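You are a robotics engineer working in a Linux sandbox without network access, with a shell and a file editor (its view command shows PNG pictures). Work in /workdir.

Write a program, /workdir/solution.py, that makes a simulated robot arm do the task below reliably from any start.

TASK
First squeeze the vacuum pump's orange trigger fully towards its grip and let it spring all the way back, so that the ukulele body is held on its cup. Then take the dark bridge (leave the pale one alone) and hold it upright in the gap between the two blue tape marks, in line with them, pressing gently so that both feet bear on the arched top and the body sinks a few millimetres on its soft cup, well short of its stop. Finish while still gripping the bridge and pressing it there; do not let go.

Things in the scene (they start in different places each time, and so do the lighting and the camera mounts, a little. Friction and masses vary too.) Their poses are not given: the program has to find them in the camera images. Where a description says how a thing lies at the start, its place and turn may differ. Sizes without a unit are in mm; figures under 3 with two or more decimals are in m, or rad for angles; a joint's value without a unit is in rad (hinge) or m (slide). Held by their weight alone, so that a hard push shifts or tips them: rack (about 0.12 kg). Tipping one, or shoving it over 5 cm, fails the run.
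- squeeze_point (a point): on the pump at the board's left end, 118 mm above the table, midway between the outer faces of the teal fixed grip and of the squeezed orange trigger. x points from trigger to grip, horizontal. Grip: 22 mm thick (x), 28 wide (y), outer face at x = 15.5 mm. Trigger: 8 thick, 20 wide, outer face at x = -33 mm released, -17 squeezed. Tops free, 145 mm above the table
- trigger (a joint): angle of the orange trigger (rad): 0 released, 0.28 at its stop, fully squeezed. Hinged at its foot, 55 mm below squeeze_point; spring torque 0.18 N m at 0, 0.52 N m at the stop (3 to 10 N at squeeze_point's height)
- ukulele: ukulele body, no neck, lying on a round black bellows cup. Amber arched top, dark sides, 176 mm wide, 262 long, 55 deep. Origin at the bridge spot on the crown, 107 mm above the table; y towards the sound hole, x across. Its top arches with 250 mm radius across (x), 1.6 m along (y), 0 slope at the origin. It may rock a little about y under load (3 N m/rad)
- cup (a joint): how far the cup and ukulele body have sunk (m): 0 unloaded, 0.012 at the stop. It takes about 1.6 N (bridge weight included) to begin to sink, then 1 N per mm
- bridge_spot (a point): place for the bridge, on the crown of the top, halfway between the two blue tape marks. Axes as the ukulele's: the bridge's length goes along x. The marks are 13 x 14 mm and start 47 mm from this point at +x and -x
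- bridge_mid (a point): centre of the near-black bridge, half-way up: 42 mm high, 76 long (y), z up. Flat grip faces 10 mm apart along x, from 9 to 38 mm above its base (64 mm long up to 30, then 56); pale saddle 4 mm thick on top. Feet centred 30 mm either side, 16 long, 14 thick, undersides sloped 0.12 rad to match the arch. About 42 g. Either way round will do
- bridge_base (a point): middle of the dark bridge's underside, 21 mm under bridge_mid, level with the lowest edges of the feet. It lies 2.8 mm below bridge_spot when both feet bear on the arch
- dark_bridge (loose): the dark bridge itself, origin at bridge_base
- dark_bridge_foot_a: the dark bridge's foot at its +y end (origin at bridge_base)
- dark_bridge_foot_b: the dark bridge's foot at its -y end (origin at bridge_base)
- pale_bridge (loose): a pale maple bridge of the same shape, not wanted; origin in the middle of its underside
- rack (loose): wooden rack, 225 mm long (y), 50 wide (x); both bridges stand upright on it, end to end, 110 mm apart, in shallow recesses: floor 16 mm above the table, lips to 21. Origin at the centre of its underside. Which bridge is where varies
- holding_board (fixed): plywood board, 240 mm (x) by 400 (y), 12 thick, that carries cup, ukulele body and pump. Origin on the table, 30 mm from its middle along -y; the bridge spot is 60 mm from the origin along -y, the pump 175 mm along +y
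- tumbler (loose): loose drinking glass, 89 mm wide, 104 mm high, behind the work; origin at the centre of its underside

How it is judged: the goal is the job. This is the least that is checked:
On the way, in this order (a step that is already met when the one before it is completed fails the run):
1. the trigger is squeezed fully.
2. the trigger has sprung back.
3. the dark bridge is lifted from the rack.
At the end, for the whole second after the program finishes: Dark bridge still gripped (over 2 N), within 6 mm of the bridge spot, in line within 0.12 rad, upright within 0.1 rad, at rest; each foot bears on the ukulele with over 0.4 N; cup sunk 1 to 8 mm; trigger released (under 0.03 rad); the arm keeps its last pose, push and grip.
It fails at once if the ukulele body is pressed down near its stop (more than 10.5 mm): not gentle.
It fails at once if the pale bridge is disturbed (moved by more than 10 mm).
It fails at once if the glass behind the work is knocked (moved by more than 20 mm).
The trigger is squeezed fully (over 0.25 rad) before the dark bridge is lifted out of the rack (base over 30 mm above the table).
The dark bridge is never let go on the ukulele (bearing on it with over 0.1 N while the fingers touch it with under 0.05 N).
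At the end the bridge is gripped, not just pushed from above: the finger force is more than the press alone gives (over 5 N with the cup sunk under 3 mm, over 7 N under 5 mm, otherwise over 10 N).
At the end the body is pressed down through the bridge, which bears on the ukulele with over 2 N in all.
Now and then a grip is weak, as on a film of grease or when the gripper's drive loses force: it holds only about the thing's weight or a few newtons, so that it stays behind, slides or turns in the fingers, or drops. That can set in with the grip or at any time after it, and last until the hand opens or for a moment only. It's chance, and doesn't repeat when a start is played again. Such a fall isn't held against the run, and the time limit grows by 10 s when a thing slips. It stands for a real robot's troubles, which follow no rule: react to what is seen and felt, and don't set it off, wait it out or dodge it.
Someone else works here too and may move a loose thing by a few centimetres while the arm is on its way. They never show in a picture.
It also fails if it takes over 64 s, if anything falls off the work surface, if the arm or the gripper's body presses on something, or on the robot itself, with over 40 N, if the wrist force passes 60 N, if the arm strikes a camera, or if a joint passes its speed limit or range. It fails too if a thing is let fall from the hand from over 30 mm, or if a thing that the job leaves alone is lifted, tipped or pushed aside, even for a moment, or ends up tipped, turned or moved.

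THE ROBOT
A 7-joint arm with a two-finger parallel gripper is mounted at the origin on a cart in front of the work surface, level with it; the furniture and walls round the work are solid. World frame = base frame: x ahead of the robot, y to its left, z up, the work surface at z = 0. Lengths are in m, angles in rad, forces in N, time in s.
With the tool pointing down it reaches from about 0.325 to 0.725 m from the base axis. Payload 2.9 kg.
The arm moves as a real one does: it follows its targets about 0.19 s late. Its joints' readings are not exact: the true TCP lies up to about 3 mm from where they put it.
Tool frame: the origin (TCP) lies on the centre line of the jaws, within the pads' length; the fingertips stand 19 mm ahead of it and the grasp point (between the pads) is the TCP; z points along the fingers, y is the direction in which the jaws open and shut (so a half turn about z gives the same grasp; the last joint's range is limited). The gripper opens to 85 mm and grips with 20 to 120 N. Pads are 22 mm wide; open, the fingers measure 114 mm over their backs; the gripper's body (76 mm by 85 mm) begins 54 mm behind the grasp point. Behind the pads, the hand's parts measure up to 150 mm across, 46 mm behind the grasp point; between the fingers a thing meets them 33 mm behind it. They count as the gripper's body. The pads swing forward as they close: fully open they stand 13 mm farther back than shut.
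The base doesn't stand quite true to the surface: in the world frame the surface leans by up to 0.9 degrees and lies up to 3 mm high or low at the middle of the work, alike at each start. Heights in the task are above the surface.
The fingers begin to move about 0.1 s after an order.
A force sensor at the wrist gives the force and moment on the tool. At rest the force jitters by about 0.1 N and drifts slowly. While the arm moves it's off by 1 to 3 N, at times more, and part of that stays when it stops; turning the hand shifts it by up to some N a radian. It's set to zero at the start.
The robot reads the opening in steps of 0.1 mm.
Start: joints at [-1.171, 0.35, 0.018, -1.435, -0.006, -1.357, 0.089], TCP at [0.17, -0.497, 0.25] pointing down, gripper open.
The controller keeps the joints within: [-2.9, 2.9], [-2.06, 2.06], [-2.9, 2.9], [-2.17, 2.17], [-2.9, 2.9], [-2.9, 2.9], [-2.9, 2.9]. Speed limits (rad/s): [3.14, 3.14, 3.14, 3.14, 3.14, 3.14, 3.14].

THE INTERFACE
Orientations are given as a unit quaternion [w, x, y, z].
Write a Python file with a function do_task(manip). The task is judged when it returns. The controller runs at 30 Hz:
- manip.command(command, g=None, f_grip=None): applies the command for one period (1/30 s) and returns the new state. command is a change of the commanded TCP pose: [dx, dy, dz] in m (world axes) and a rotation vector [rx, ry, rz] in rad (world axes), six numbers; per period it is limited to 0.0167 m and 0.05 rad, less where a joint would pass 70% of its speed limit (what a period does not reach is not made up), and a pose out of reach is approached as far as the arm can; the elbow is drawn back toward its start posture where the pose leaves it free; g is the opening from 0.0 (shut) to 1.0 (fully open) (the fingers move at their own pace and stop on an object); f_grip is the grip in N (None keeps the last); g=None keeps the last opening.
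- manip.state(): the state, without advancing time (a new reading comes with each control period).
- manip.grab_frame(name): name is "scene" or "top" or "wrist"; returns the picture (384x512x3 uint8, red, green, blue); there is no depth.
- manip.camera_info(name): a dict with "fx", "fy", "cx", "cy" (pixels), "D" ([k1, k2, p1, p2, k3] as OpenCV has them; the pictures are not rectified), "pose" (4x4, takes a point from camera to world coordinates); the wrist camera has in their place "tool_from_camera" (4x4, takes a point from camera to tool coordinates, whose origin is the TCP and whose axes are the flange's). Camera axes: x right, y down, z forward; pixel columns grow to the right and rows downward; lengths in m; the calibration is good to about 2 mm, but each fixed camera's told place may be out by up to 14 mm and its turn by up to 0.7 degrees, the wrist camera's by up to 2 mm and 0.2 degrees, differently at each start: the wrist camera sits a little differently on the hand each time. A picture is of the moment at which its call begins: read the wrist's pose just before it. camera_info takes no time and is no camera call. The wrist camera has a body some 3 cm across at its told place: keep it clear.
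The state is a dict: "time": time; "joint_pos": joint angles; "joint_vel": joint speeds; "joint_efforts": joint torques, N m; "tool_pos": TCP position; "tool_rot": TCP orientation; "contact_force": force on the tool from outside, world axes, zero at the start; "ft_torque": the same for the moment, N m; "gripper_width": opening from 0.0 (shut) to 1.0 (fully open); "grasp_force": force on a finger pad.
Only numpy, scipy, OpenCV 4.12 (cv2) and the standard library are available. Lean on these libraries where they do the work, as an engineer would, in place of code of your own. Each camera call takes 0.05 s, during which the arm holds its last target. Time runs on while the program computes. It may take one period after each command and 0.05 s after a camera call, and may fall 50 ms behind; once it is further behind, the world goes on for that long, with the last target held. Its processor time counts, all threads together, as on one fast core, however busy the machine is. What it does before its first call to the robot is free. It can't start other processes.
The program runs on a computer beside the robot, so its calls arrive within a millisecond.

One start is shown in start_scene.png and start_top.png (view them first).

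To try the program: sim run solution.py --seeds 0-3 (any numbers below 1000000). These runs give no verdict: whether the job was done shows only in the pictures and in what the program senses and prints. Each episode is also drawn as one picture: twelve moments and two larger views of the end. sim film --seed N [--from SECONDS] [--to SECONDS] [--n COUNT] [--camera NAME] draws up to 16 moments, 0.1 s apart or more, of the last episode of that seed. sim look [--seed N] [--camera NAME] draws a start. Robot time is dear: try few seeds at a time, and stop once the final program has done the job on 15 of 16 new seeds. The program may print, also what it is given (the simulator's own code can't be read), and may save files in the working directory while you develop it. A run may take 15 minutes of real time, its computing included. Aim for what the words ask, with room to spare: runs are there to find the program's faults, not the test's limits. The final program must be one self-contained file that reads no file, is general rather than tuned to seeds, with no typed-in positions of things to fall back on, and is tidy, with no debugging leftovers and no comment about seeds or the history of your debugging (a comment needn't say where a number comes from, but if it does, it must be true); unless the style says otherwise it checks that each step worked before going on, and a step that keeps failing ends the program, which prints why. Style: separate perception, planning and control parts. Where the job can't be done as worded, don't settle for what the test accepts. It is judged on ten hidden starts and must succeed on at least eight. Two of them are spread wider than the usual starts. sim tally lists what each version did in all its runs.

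View /workdir/start_scene.png

View /workdir/start_top.png

```bash
cd /workdir; ls -la; sim --help; sim run --help; sim look --help; sim film --help; nproc; python3 -V
```

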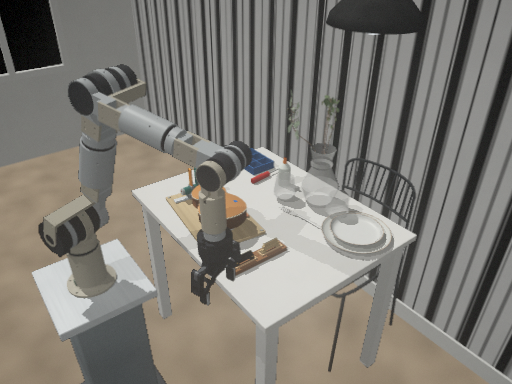

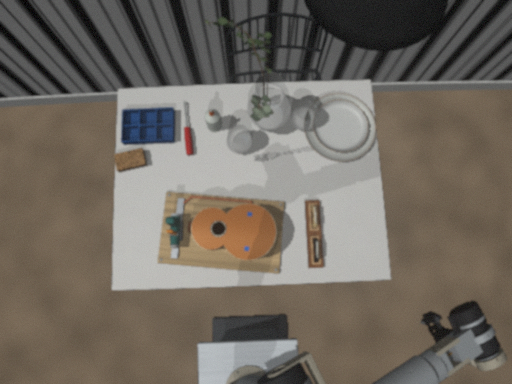

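```text
total 596
drwxr-xr-x  3 agent agent   4096 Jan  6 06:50 .
drwxr-xr-x 23 root  root    4096 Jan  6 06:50 ..
drwxr-xr-x  2 agent agent   4096 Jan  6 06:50 pics
-rw-r--r--  1 agent agent 284807 Jan  1  1970 start_scene.png
-rw-r--r--  1 agent agent 307650 Jan  1  1970 start_top.png
usage: sim [-h] {run,look,film,tally} ...

positional arguments:
  {run,look,film,tally}

options:
  -h, --help            show this help message and exit
usage: sim run [-h] [--seeds SEEDS] [--film] program

positional arguments:
  program

options:
  -h, --help     show this help message and exit
  --seeds SEEDS
  --film
usage: sim look [-h] [--seed SEED] [--camera CAMERA]

options:
  -h, --help       show this help message and exit
  --seed SEED
  --camera CAMERA
usage: sim film [-h] [--seed SEED] [--from START] [--to STOP] [--n N]
                [--camera CAMERA]

options:
  -h, --help       show this help message and exit
  --seed SEED
  --from START
  --to STOP
  --n N
  --camera CAMERA
4
Python 3.13.15
```

```bash
cd /workdir; for s in 0 1 2 3 4 5 6 7; do sim look --seed $s --camera top; done; sim look --seed 0 --camera wrist; sim look --seed 0;  ls pics; python3 -c "import cv2,scipy,numpy;print(cv2.__version__,scipy.__version__,numpy.__version__)"; pip list 2>/dev/null
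```

```text
picture: /workdir/pics/look_1.png
picture: /workdir/pics/look_2.png
picture: /workdir/pics/look_3.png
picture: /workdir/pics/look_4.png
picture: /workdir/pics/look_5.png
picture: /workdir/pics/look_6.png
picture: /workdir/pics/look_7.png
picture: /workdir/pics/look_8.png
picture: /workdir/pics/look_9.png
picture: /workdir/pics/look_10.png
look_1.png
look_10.png
look_2.png
look_3.png
look_4.png
look_5.png
look_6.png
look_7.png
look_8.png
look_9.png
4.12.0 1.16.1 2.3.5
```

```bash
cd /workdir; python3 -c "
import cv2,numpy as np
ims=[cv2.imread(f'pics/look_{i}.png') for i in range(1,11)]
print([i.shape for i in ims])
ims=[cv2.resize(i,(512,384)) for i in ims]
cv2.imwrite('m.png',np.vstack([np.hstack(ims[i:i+3]) for i in (0,3,6)]))"
```

View /workdir/m.png

```text
[(384, 512, 3), (384, 512, 3), (384, 512, 3), (384, 512, 3), (384, 512, 3), (384, 512, 3), (384, 512, 3), (384, 512, 3), (384, 512, 3), (384, 512, 3)]
```

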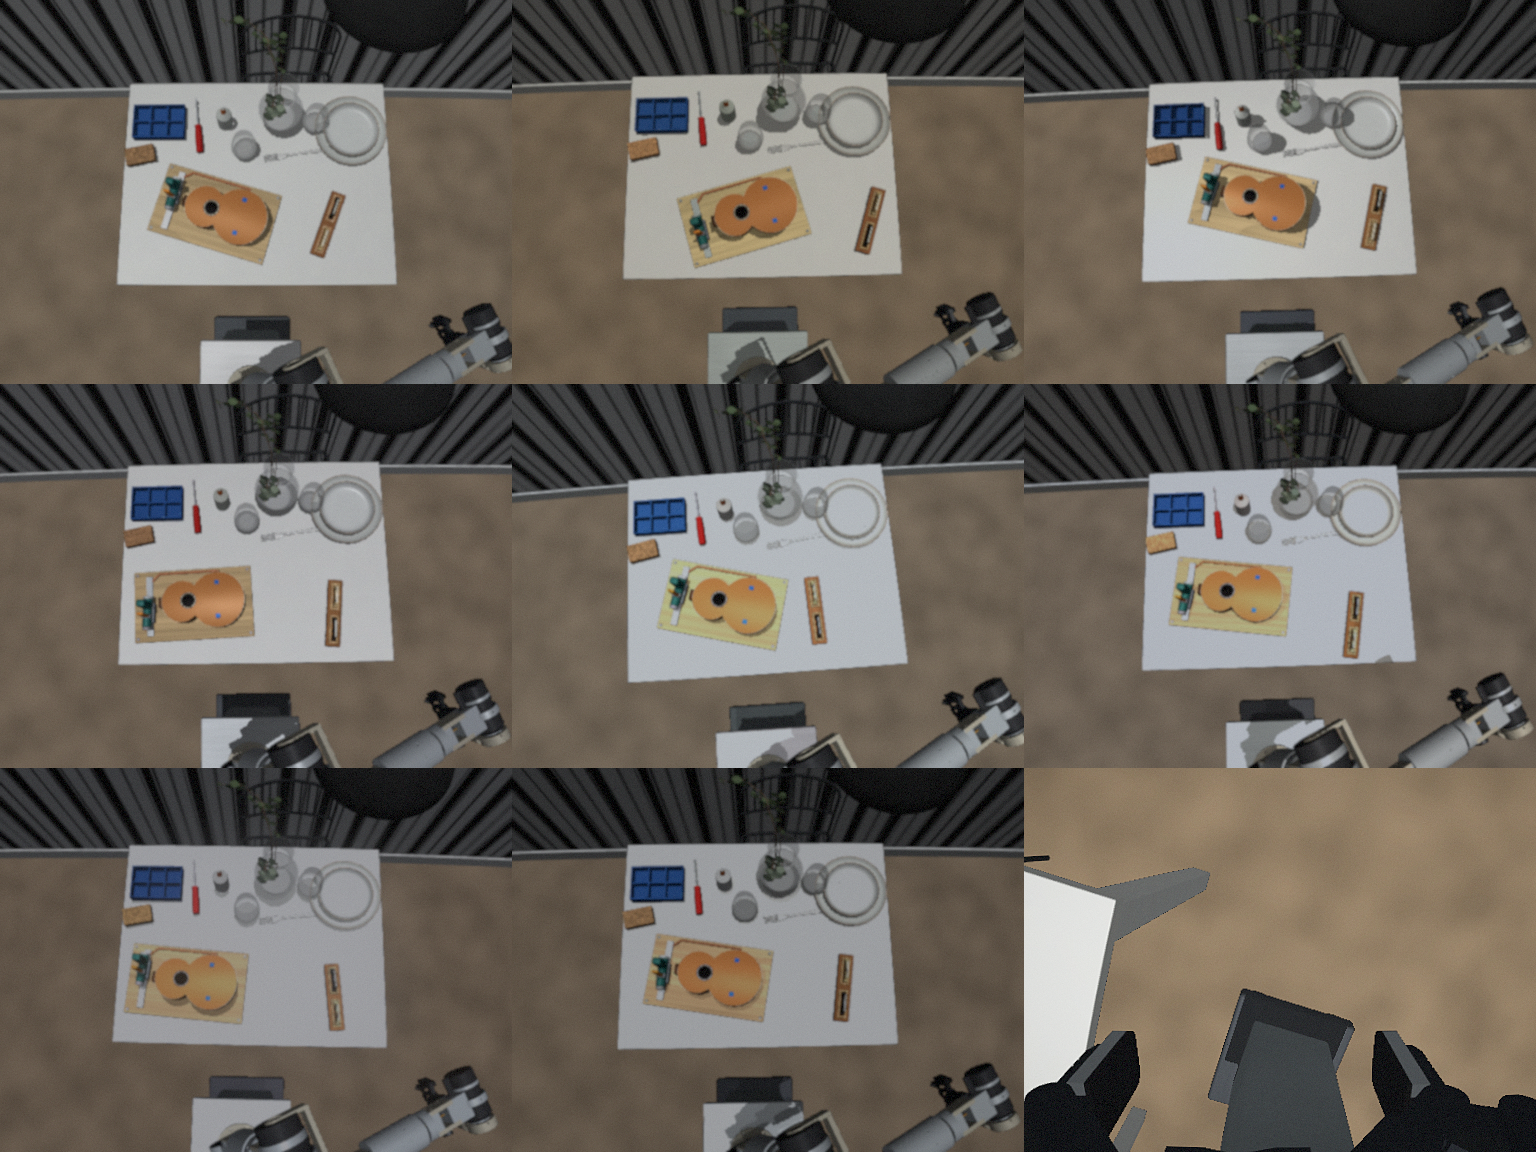

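```bash
cd /workdir; mkdir -p dev; cat > dev/p0.py <<'E'
import numpy as np, pickle, cv2
np.set_printoptions(precision=4,suppress=True)
def do_task(m):
    print(m.state())
    for n in ('scene','top','wrist'):
        print(n,m.camera_info(n))
    import os; print(os.getcwd())
    pickle.dump((m.grab_frame('top'),m.camera_info('top')),open('/workdir/dev/top0.pkl','wb'))
E
sim run dev/p0.py --seeds 0; python3 -c "
import cv2
i=cv2.imread('pics/look_1.png');cv2.imwrite('m.png',cv2.resize(i[130:290,110:400],None,fx=5,fy=5,interpolation=cv2.INTER_CUBIC))"
```

View /workdir/m.png

```text
seed 0: ran (1.35 s)
  peaks (forces smoothed over 0.04 s; joint_speed as a share of its limit): {'wrist_N': 0.16, 'joint_speed': 0.01}
  printed:
    {'time': 0.0, 'joint_pos': array([-1.167 ,  0.3498,  0.0223, -1.4348, -0.0058, -1.3556,  0.0911]), 'joint_vel': array([-0.006 , -0.0024, -0.0046,  0.0004,  0.0011,  0.006 ,  0.0004]), 'joint_efforts': array([ -0.5259, -35.7082,  -1.6585,  17.2043,  -2.3565,  -0.0425,
             0.0046]), 'tool_pos': array([ 0.1739, -0.4961,  0.25  ]), 'tool_rot': array([-0.0005,  0.8151, -0.5794,  0.0012]), 'contact_force': array([0., 0., 0.]), 'ft_torque': array([-0.0028, -0.0018, -0.0041]), 'grasp_force': 0.0, 'gripper_width': 0.9997072599531617}
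    scene {'fx': 424.979047972989, 'fy': 424.979047972989, 'cx': 251.2626194831493, 'cy': 191.58149699472023, 'D': array([-0.0445,  0.    ,  0.    ,  0.    ,  0.    ]), 'pose': array([[ 0.7998, -0.3361,  0.4974, -0.1859],
           [-0.6   , -0.4218,  0.6797, -1.1065],
           [-0.0186, -0.8421, -0.539 ,  0.9426],
           [ 0.    ,  0.    ,  0.    ,  1.    ]])}
    top {'fx': 416.08027692666576, 'fy': 416.08027692666576, 'cx': 255.3384940155932, 'cy': 191.96248719173323, 'D': array([-0.0769,  0.    ,  0.    ,  0.    ,  0.    ]), 'pose': array([[-0.0102, -0.9765,  0.2151,  0.3362],
           [-0.9999,  0.0082, -0.0104, -0.0026],
           [ 0.0084, -0.2152, -0.9765,  1.3816],
           [ 0.    ,  0.    ,  0.    ,  1.    ]])}
    wrist {'fx': 401.3096848610281, 'fy': 401.3096848610281, 'cx': 255.97574912039448, 'cy': 195.96497115429116, 'D': array([-0.1265,  0.    ,  0.    ,  0.    ,  0.    ]), 'tool_from_camera': array([[ 0.0002, -0.9622, -0.2724,  0.0701],
           [ 1.    , -0.0002,  0.0012,  0.0105],
           [-0.0012, -0.2724,  0.9622, -0.1245],
           [ 0.    ,  0.    ,  0.    ,  1.    ]])}
    /workdir
1 run
```

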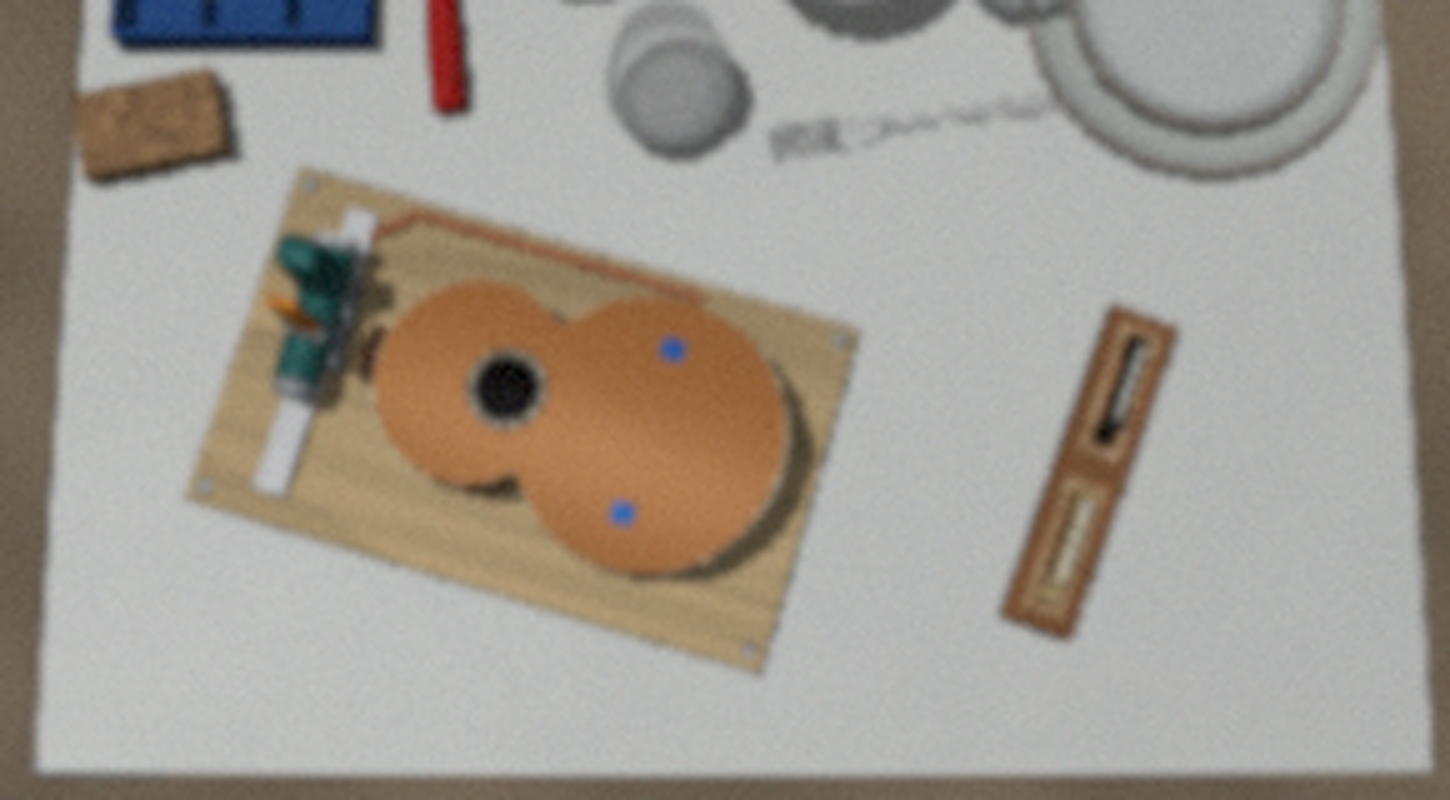

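```bash
cd /workdir; cat > dev/t1.py <<'E'
import cv2,numpy as np
rows=[]
for f in [f'pics/look_{i}.png' for i in range(1,9)]+['start_top.png']:
    im=cv2.imread(f)
    g=cv2.GaussianBlur(im,(0,0),0.7)
    hsv=cv2.cvtColor(g,cv2.COLOR_BGR2HSV)
    c=(slice(140,290),slice(100,410))
    b=g.astype(int)
    rows.append(np.hstack([im[c],cv2.cvtColor(hsv[c][...,1],8),cv2.cvtColor(np.clip(128+2*(b[...,0]-b[...,2]),0,255).astype('u1')[c],8),cv2.cvtColor(np.clip(hsv[c][...,0].astype(int)*8,0,255).astype('u1'),8)]))
cv2.imwrite('m.png',np.vstack(rows))
E
python3 dev/t1.py
```

View /workdir/m.png

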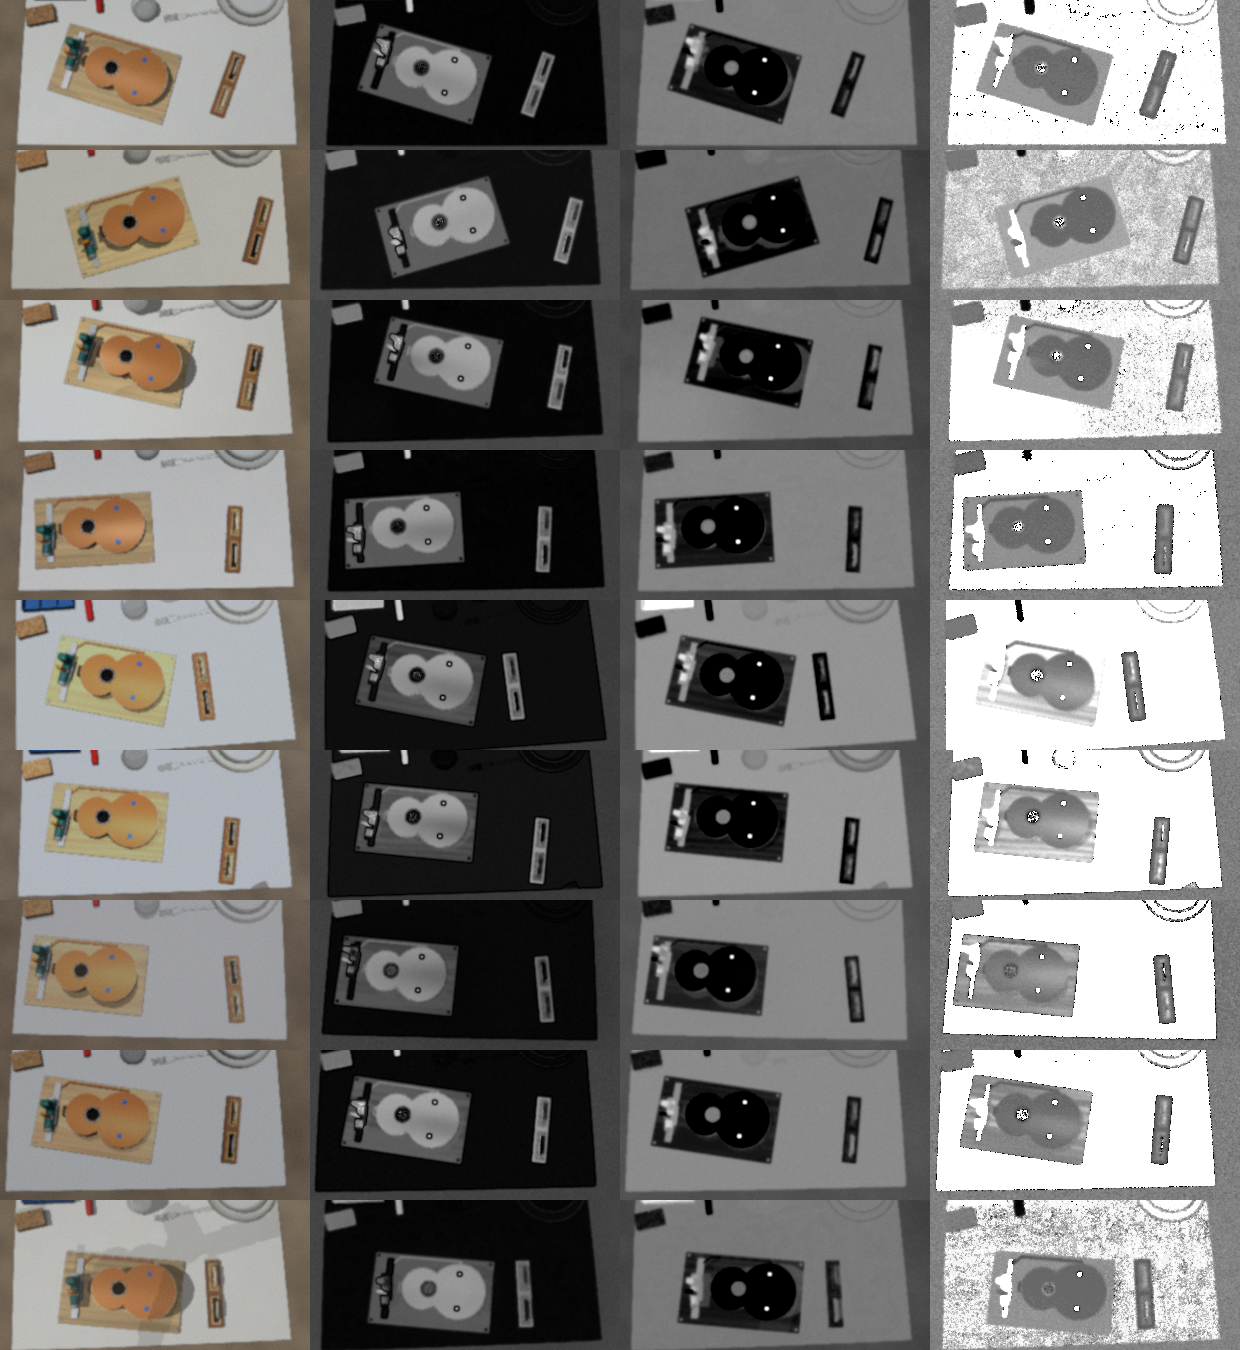

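```bash
cd /workdir; cat > dev/lib.py <<'E'
import itertools, pickle
import cv2, numpy as np
from scipy.spatial.transform import Rotation as Rot
np.set_printoptions(precision=4,suppress=True,linewidth=160)
DT=1/30
class View:
    def __init__(s,img,info,T):
        s.img=img; s.T=np.array(T); s.D=np.array(info['D'],float)
        s.K=np.array([[info['fx'],0,info['cx']],[0,info['fy'],info['cy']],[0,0,1.]])
    def project(s,P):
        c=(np.asarray(P,float)-s.T[:3,3])@s.T[:3,:3]
        n=c[...,:2]/c[...,2:]
        r2=(n**2).sum(-1,keepdims=True)
        return n*(1+s.D[0]*r2)*s.K[0,0]+s.K[:2,2]
    def on_plane(s,px,z):
        n=cv2.undistortPoints(np.asarray(px,float).reshape(-1,1,2),s.K,s.D).reshape(-1,2)
        d=np.c_[n,np.ones(len(n))]@s.T[:3,:3].T
        return s.T[:3,3]+d*((z-s.T[2,3])/d[:,2])[:,None]
def find_marks(v):
    g=cv2.GaussianBlur(v.img,(0,0),0.7).astype(np.float32)
    w=(g[...,0]-g[...,2])/(g[...,0]+g[...,2]+20)
    n,lab,st,ce=cv2.connectedComponentsWithStats((w<-0.08).astype('u1')^1)
    c=[]
    for i in range(1,n):
        if 4<st[i,4]<2500 and w[lab==i].mean()<-0.05: c.append(v.on_plane(ce[i],0.101)[0])
    best=min(itertools.combinations(c,2),key=lambda p:abs(np.linalg.norm(p[0]-p[1])-.107))
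    a,b=sorted(best,key=lambda p:p[0])
    return (a+b)/2,np.arctan2(*(b-a)[1::-1]),np.linalg.norm(b-a)
def find_marks(v):
    g=cv2.GaussianBlur(v.img,(0,0),0.7).astype(np.float32)
    w=(g[...,2]-g[...,0])/(g[...,0]+g[...,2]+20)
    n,lab,st,ce=cv2.connectedComponentsWithStats((w<0.05).astype('u1'))
    c=[]
    for i in range(1,n):
        if 4<st[i,4]<2500 and w[lab==i].min()<-0.12:
            m=(lab==i).astype('u1'); ring=cv2.dilate(m,np.ones((9,9)))-cv2.dilate(m,np.ones((5,5)))
            if np.percentile(w[ring>0],15)>0.2: c.append(v.on_plane(ce[i],0.101)[0])
    best=min(itertools.combinations(c,2),key=lambda p:abs(np.linalg.norm(p[0]-p[1])-.107))
    a,b=sorted(best,key=lambda p:p[0])
    return (a+b)/2,np.arctan2(*(b-a)[1::-1]),np.linalg.norm(b-a)
def find_rack(v):
    g=cv2.GaussianBlur(v.img,(0,0),0.7).astype(np.float32)
    w=(g[...,2]-g[...,0])/(g[...,0]+g[...,2]+20)
    cs,_=cv2.findContours((w>0.14).astype('u1'),cv2.RETR_LIST,cv2.CHAIN_APPROX_NONE)
    best=None
    for c in cs:
        if len(c)<50: continue
        P=v.on_plane(c[:,0],0.018)[:,:2].astype('f4')
        ce,(a,b),an=cv2.minAreaRect(P*1000)
        if a<b: a,b,an=b,a,an+90
        e=abs(a-225)+2*abs(b-50)
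        if best is None or e<best[0]: best=(e,np.array(ce)/1000,(np.radians(an)+np.pi/2)%np.pi-np.pi/2)
    e,c,an=best
    u=np.array([np.cos(an),np.sin(an)])
    d=[]
    for s in(-1,1):
        P=np.array([[*(c+u*(s*.055+t)+np.array([-u[1],u[0]])*k),0.035] for t in np.linspace(-.03,.03,9) for k in(-.005,0,.005)])
        px=v.project(P).round().astype(int); d.append(g[px[:,1],px[:,0]].mean())
    s=-1 if d[0]<d[1] else 1
    return c+u*s*.055,an,e,d
def down(yaw): return Rot.from_euler('z',yaw)*Rot.from_euler('x',np.pi)
class Arm:
    def __init__(s,m):
        s.m=m; s.st=m.state(); s.p=s.pos().copy(); s.R=s.rot(); s.log=[]; s.shots={}
    def pos(s): return np.array(s.st['tool_pos'])
    def rot(s): return Rot.from_quat(s.st['tool_rot'],scalar_first=True)
    def step(s,p=None,R=None,g=None,f=None):
        p=s.p if p is None else p; R=s.R if R is None else R
        s.st=s.m.command(np.r_[p-s.p,(R*s.R.inv()).as_rotvec()],g,f); s.p=np.array(p); s.R=R
        s.log.append(dict(s.st,cp=s.p.copy(),cq=s.R.as_quat()))
    def wait(s,t,**k):
        for _ in range(round(t/DT)): s.step(**k)
    def move(s,p,R=None,v=0.3,w=1.0,**k):
        R=s.R if R is None else R; p=np.array(p,float)
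        p0,R0=s.p.copy(),s.R; rv=(R*R0.inv()).as_rotvec()
        d=np.linalg.norm(p-p0)
        T=max(1.57*d/v,1.57*np.linalg.norm(rv)/w,np.sqrt(5*d/1.0),0.2); n=int(np.ceil(T/DT))
        for i in range(1,n+1):
            u=.5-.5*np.cos(np.pi*i/n); s.step(p0+u*(p-p0),Rot.from_rotvec(u*rv)*R0,**k)
    def look(s,name,tag=None):
        info=s.m.camera_info(name); s.st=s.m.state()
        if name=='wrist':
            T=np.eye(4);T[:3,:3]=s.rot().as_matrix();T[:3,3]=s.pos();T=T@info['tool_from_camera']
        else: T=info['pose']
        st=s.st
        v=View(s.m.grab_frame(name),info,T)
        if tag: s.shots[tag]=(v.img,info,np.array(T),st)
        return v
    def save(s,tag):
        k=int(abs(s.m.camera_info('top')['pose'][0][3])*1e6)%10000
        pickle.dump((s.shots,s.log),open(f'/workdir/dev/{tag}_{k}.pkl','wb')); print('saved',k)
E
cat > dev/p1.py <<'E'
def do_task(m):
    a=Arm(m); v=a.look('top','top')
    spot,yaw,d=find_marks(v); br,byaw,e,dd=find_rack(v)
    print(spot,yaw,d,br,byaw,e,dd)
    u=lambda y:np.array([np.cos(y),np.sin(y),0])
    def hover(p,z,y,tag):
        a.move([p[0],p[1],z],down(y)); a.wait(.6); v=a.look('wrist',tag)
        print(tag,round(a.st['time'],2),a.pos()-a.p,(a.rot()*a.R.inv()).as_rotvec(),a.st['contact_force'],a.st['joint_pos']); return v
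    hover(br,.2,byaw,'rack20'); hover(br,.12,byaw,'rack12'); hover(br,.09,byaw,'rack09')
    a.move([*br,.24])
    v=hover(spot,.24,yaw,'spot24'); print(find_marks(v))
    v=hover(spot-u(yaw)*.02,.19,yaw,'spot19'); spot,yaw,d=find_marks(v);print(spot,yaw,d)
    hover(spot,.15,yaw,'spot15')
    a.move([*spot[:2],.24])
    pump=spot+u(yaw+np.pi/2)*.235
    hover(pump,.24,yaw,'pump0')
    hover(pump,.24,yaw+np.pi/2,'pump24')
    hover(pump,.19,yaw+np.pi/2,'pump19')
    hover(pump,.19,yaw,'pump0b')
    hover(pump,.19,yaw-np.pi/2,'pumpm')
    a.save('p1')
E
cat dev/lib.py dev/p1.py > dev/run.py; sim run dev/run.py --seeds 0-1
```

```text
seed 0: stopped at 0.05 s: the program stopped with an error, or used up its computing time (0.05 s)
  peaks (forces smoothed over 0.04 s; joint_speed as a share of its limit): {'wrist_N': 0.06, 'joint_speed': 0.0}
  printed:
    Traceback (most recent call last):
      File "/workdir/dev/run.py", line 94, in do_task
        spot,yaw,d=find_marks(v); br,byaw,e,dd=find_rack(v)
                   ~~~~~~~~~~^^^
      File "/workdir/dev/run.py", line 38, in find_marks
        best=min(itertools.combinations(c,2),key=lambda p:abs(np.linalg.norm(p[0]-p[1])-.107))
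    ValueError: min() iterable argument is empty
seed 1: stopped at 0.05 s: the program stopped with an error, or used up its computing time (0.05 s)
  peaks (forces smoothed over 0.04 s; joint_speed as a share of its limit): {'wrist_N': 0.06, 'joint_speed': 0.0}
  printed:
    Traceback (most recent call last):
      File "/workdir/dev/run.py", line 94, in do_task
        spot,yaw,d=find_marks(v); br,byaw,e,dd=find_rack(v)
                   ~~~~~~~~~~^^^
      File "/workdir/dev/run.py", line 38, in find_marks
        best=min(itertools.combinations(c,2),key=lambda p:abs(np.linalg.norm(p[0]-p[1])-.107))
    ValueError: min() iterable argument is empty
2 run
```

```bash
cd /workdir; sed -i 's/v=View(s.m.grab_frame(name),info,T)/v=View(s.m.grab_frame(name)[...,::-1].copy(),info,T)/' dev/lib.py; cat dev/lib.py dev/p1.py > dev/run.py; sim run dev/run.py --seeds 0-1
```

```text
seed 0: ran (25.33 s)
  peaks (forces smoothed over 0.04 s; joint_speed as a share of its limit): {'wrist_N': 1.52, 'joint_speed': 0.31}
  printed:
    [0.5433 0.0349 0.101 ] -0.30411032124039494 0.1070093304710722 [ 0.5784 -0.2761] -0.3791370670055496 12.536697387695312 [np.float32(120.395065), np.float32(82.37037)]
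    rack20 3.08 [-0.0055 -0.0031  0.0004] [-0.0025  0.0023 -0.0093] [-1.2678 -0.1189 -0.2154] [-0.5285  0.6126  0.2555 -1.1646 -0.1517 -1.3834  0.0992]
    rack12 4.37 [-0.0047 -0.0006  0.0002] [-0.0013  0.0026 -0.006 ] [-1.6576 -0.13   -0.3151] [-0.4825  0.6781  0.1751 -1.2683 -0.1194 -1.2072  0.0824]
    rack09 5.42 [-0.0048 -0.0006  0.    ] [-0.0012  0.0029 -0.006 ] [-1.6491 -0.2108 -0.1513] [-0.4618  0.7117  0.1393 -1.2938 -0.102  -1.1452  0.0716]
    spot24 8.6 [-0.0053 -0.0062  0.0009] [-0.0033  0.002  -0.0163] [-1.6659 -0.8871  0.1743] [ 0.0419  0.3692  0.1321 -1.4297 -0.0517 -1.3485  0.4971]
    (array([0.5321, 0.0336, 0.101 ]), np.float64(-0.2755397034336199), np.float64(0.10630271349366935))
    spot19 9.78 [-0.0045 -0.0008  0.0003] [-0.0016  0.0019 -0.0065] [-1.6883 -0.6276 -0.077 ] [ 0.1033  0.3722  0.0789 -1.5632 -0.032  -1.2096  0.4989]
    [0.5323 0.0339 0.101 ] -0.2751307487443204 0.10616168548278
    spot15 10.9 [-0.0047 -0.0019  0.0001] [-0.0017  0.0024 -0.0081] [-1.6417 -0.2946  0.2211] [ 0.1058  0.43    0.0532 -1.5926 -0.0261 -1.1224  0.4488]
    pump0 13.48 [-0.0042 -0.0007  0.0004] [-0.0009  0.0015 -0.0063] [-2.1289  0.1071 -0.0091] [ 0.3918  0.6334  0.1725 -1.0215 -0.1021 -1.496   0.8206]
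    pump24 16.6 [-0.0055 -0.0015 -0.0009] [-0.0044  0.0011 -0.0049] [-1.7147 -3.125   0.0698] [ 0.3262  0.6153  0.2921 -1.0593 -0.1706 -1.4917 -0.7097]
    pump19 17.75 [-0.005  -0.0005 -0.0001] [-0.002  -0.0006 -0.0053] [-2.0055 -3.1716 -0.218 ] [ 0.3633  0.6434  0.2156 -1.1388 -0.1334 -1.3728 -0.7272]
    pump0b 20.87 [-0.0035  0.     -0.0011] [-0.0015  0.0026 -0.007 ] [-1.6098 -0.3502 -0.0213] [ 0.4931  0.6896 -0.0217 -1.0719  0.0139 -1.3832  0.7558]
    pumpm 23.98 [-0.0035 -0.0002 -0.0002] [ 0.0018  0.0014 -0.0058] [ 1.083  -0.4741  0.172 ] [ 0.5272  0.7021 -0.0911 -1.0568  0.0621 -1.3856  2.2978]
    saved 6209
seed 1: ran (24.63 s)
  peaks (forces smoothed over 0.04 s; joint_speed as a share of its limit): {'wrist_N': 1.63, 'joint_speed': 0.32}
  printed:
    [ 0.5377 -0.0282  0.101 ] 0.27052037778795196 0.1059447125902518 [ 0.4396 -0.3429] -0.3092515921021812 7.290519714355469 [np.float32(58.160492), np.float32(85.049385)]
    rack20 2.28 [-0.0047 -0.0013  0.0004] [-0.0029  0.0026 -0.0058] [0.7265 1.241  0.005 ] [-0.7359  0.419   0.2089 -1.4675 -0.0926 -1.2652 -0.2015]
    rack12 3.57 [-0.0047 -0.0006  0.0002] [-0.0014  0.0024 -0.006 ] [ 0.6187  1.2569 -0.2721] [-0.6768  0.5031  0.1259 -1.5635 -0.0715 -1.0807 -0.2173]
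    rack09 4.62 [-0.0049 -0.0004 -0.    ] [-0.001   0.0029 -0.006 ] [ 0.53    1.0724 -0.0675] [-0.6489  0.5445  0.0868 -1.5871 -0.0558 -1.0142 -0.2297]
    spot24 7.87 [-0.005  -0.007   0.0004] [-0.0059  0.0008 -0.0167] [0.2586 1.6647 0.071 ] [-0.1257  0.3475  0.1984 -1.4623 -0.075  -1.3399 -0.1754]
    (array([ 0.5459, -0.0445,  0.101 ]), np.float64(0.284795329010643), np.float64(0.10679851491233544))
    spot19 9.05 [-0.0046 -0.      0.0002] [-0.0022  0.0011 -0.0047] [ 0.5038  1.8705 -0.1281] [-0.0672  0.3516  0.1171 -1.5923 -0.0454 -1.2015 -0.2066]
    [ 0.5461 -0.0439  0.101 ] 0.28312837636408117 0.106534539464091
    spot15 10.2 [-0.0043 -0.0023  0.0006] [-0.0051  0.0002 -0.0063] [0.4775 1.7553 0.1199] [-0.0616  0.455   0.0841 -1.5525 -0.0463 -1.1362 -0.2432]
    pump0 12.78 [-0.0034 -0.007   0.0012] [-0.006  -0.0008 -0.017 ] [0.4397 1.6354 0.2241] [ 0.3534  0.3004  0.1145 -1.5245 -0.0408 -1.3208  0.2069]
    pump24 15.9 [-0.0051 -0.0015 -0.0001] [-0.0027 -0.0019 -0.0048] [-1.5362  2.1846 -0.3271] [ 0.3291  0.294   0.158  -1.536  -0.0505 -1.315  -1.3559]
    pump19 17.05 [-0.0047 -0.0009  0.0001] [-0.0011 -0.0019 -0.0061] [-1.453   2.1097  0.1562] [ 0.3779  0.3403  0.0952 -1.6088 -0.0361 -1.1929 -1.3668]
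    pump0b 20.17 [-0.0036  0.     -0.0007] [-0.0023  0.0016 -0.0072] [ 0.2129  1.871  -0.0765] [ 0.5459  0.3889 -0.1269 -1.5563  0.05   -1.2021  0.1344]
    pumpm 23.28 [-0.0037 -0.0002 -0.0006] [-0.0004  0.0041 -0.0059] [-0.1545  0.2914  0.2815] [ 0.6027  0.4089 -0.2085 -1.5379  0.0895 -1.208   1.6724]
    saved 6227
seed 0 drawn, picture: /workdir/pics/film_5_0.png
seed 1 drawn, picture: /workdir/pics/film_5_1.png
2 run
```

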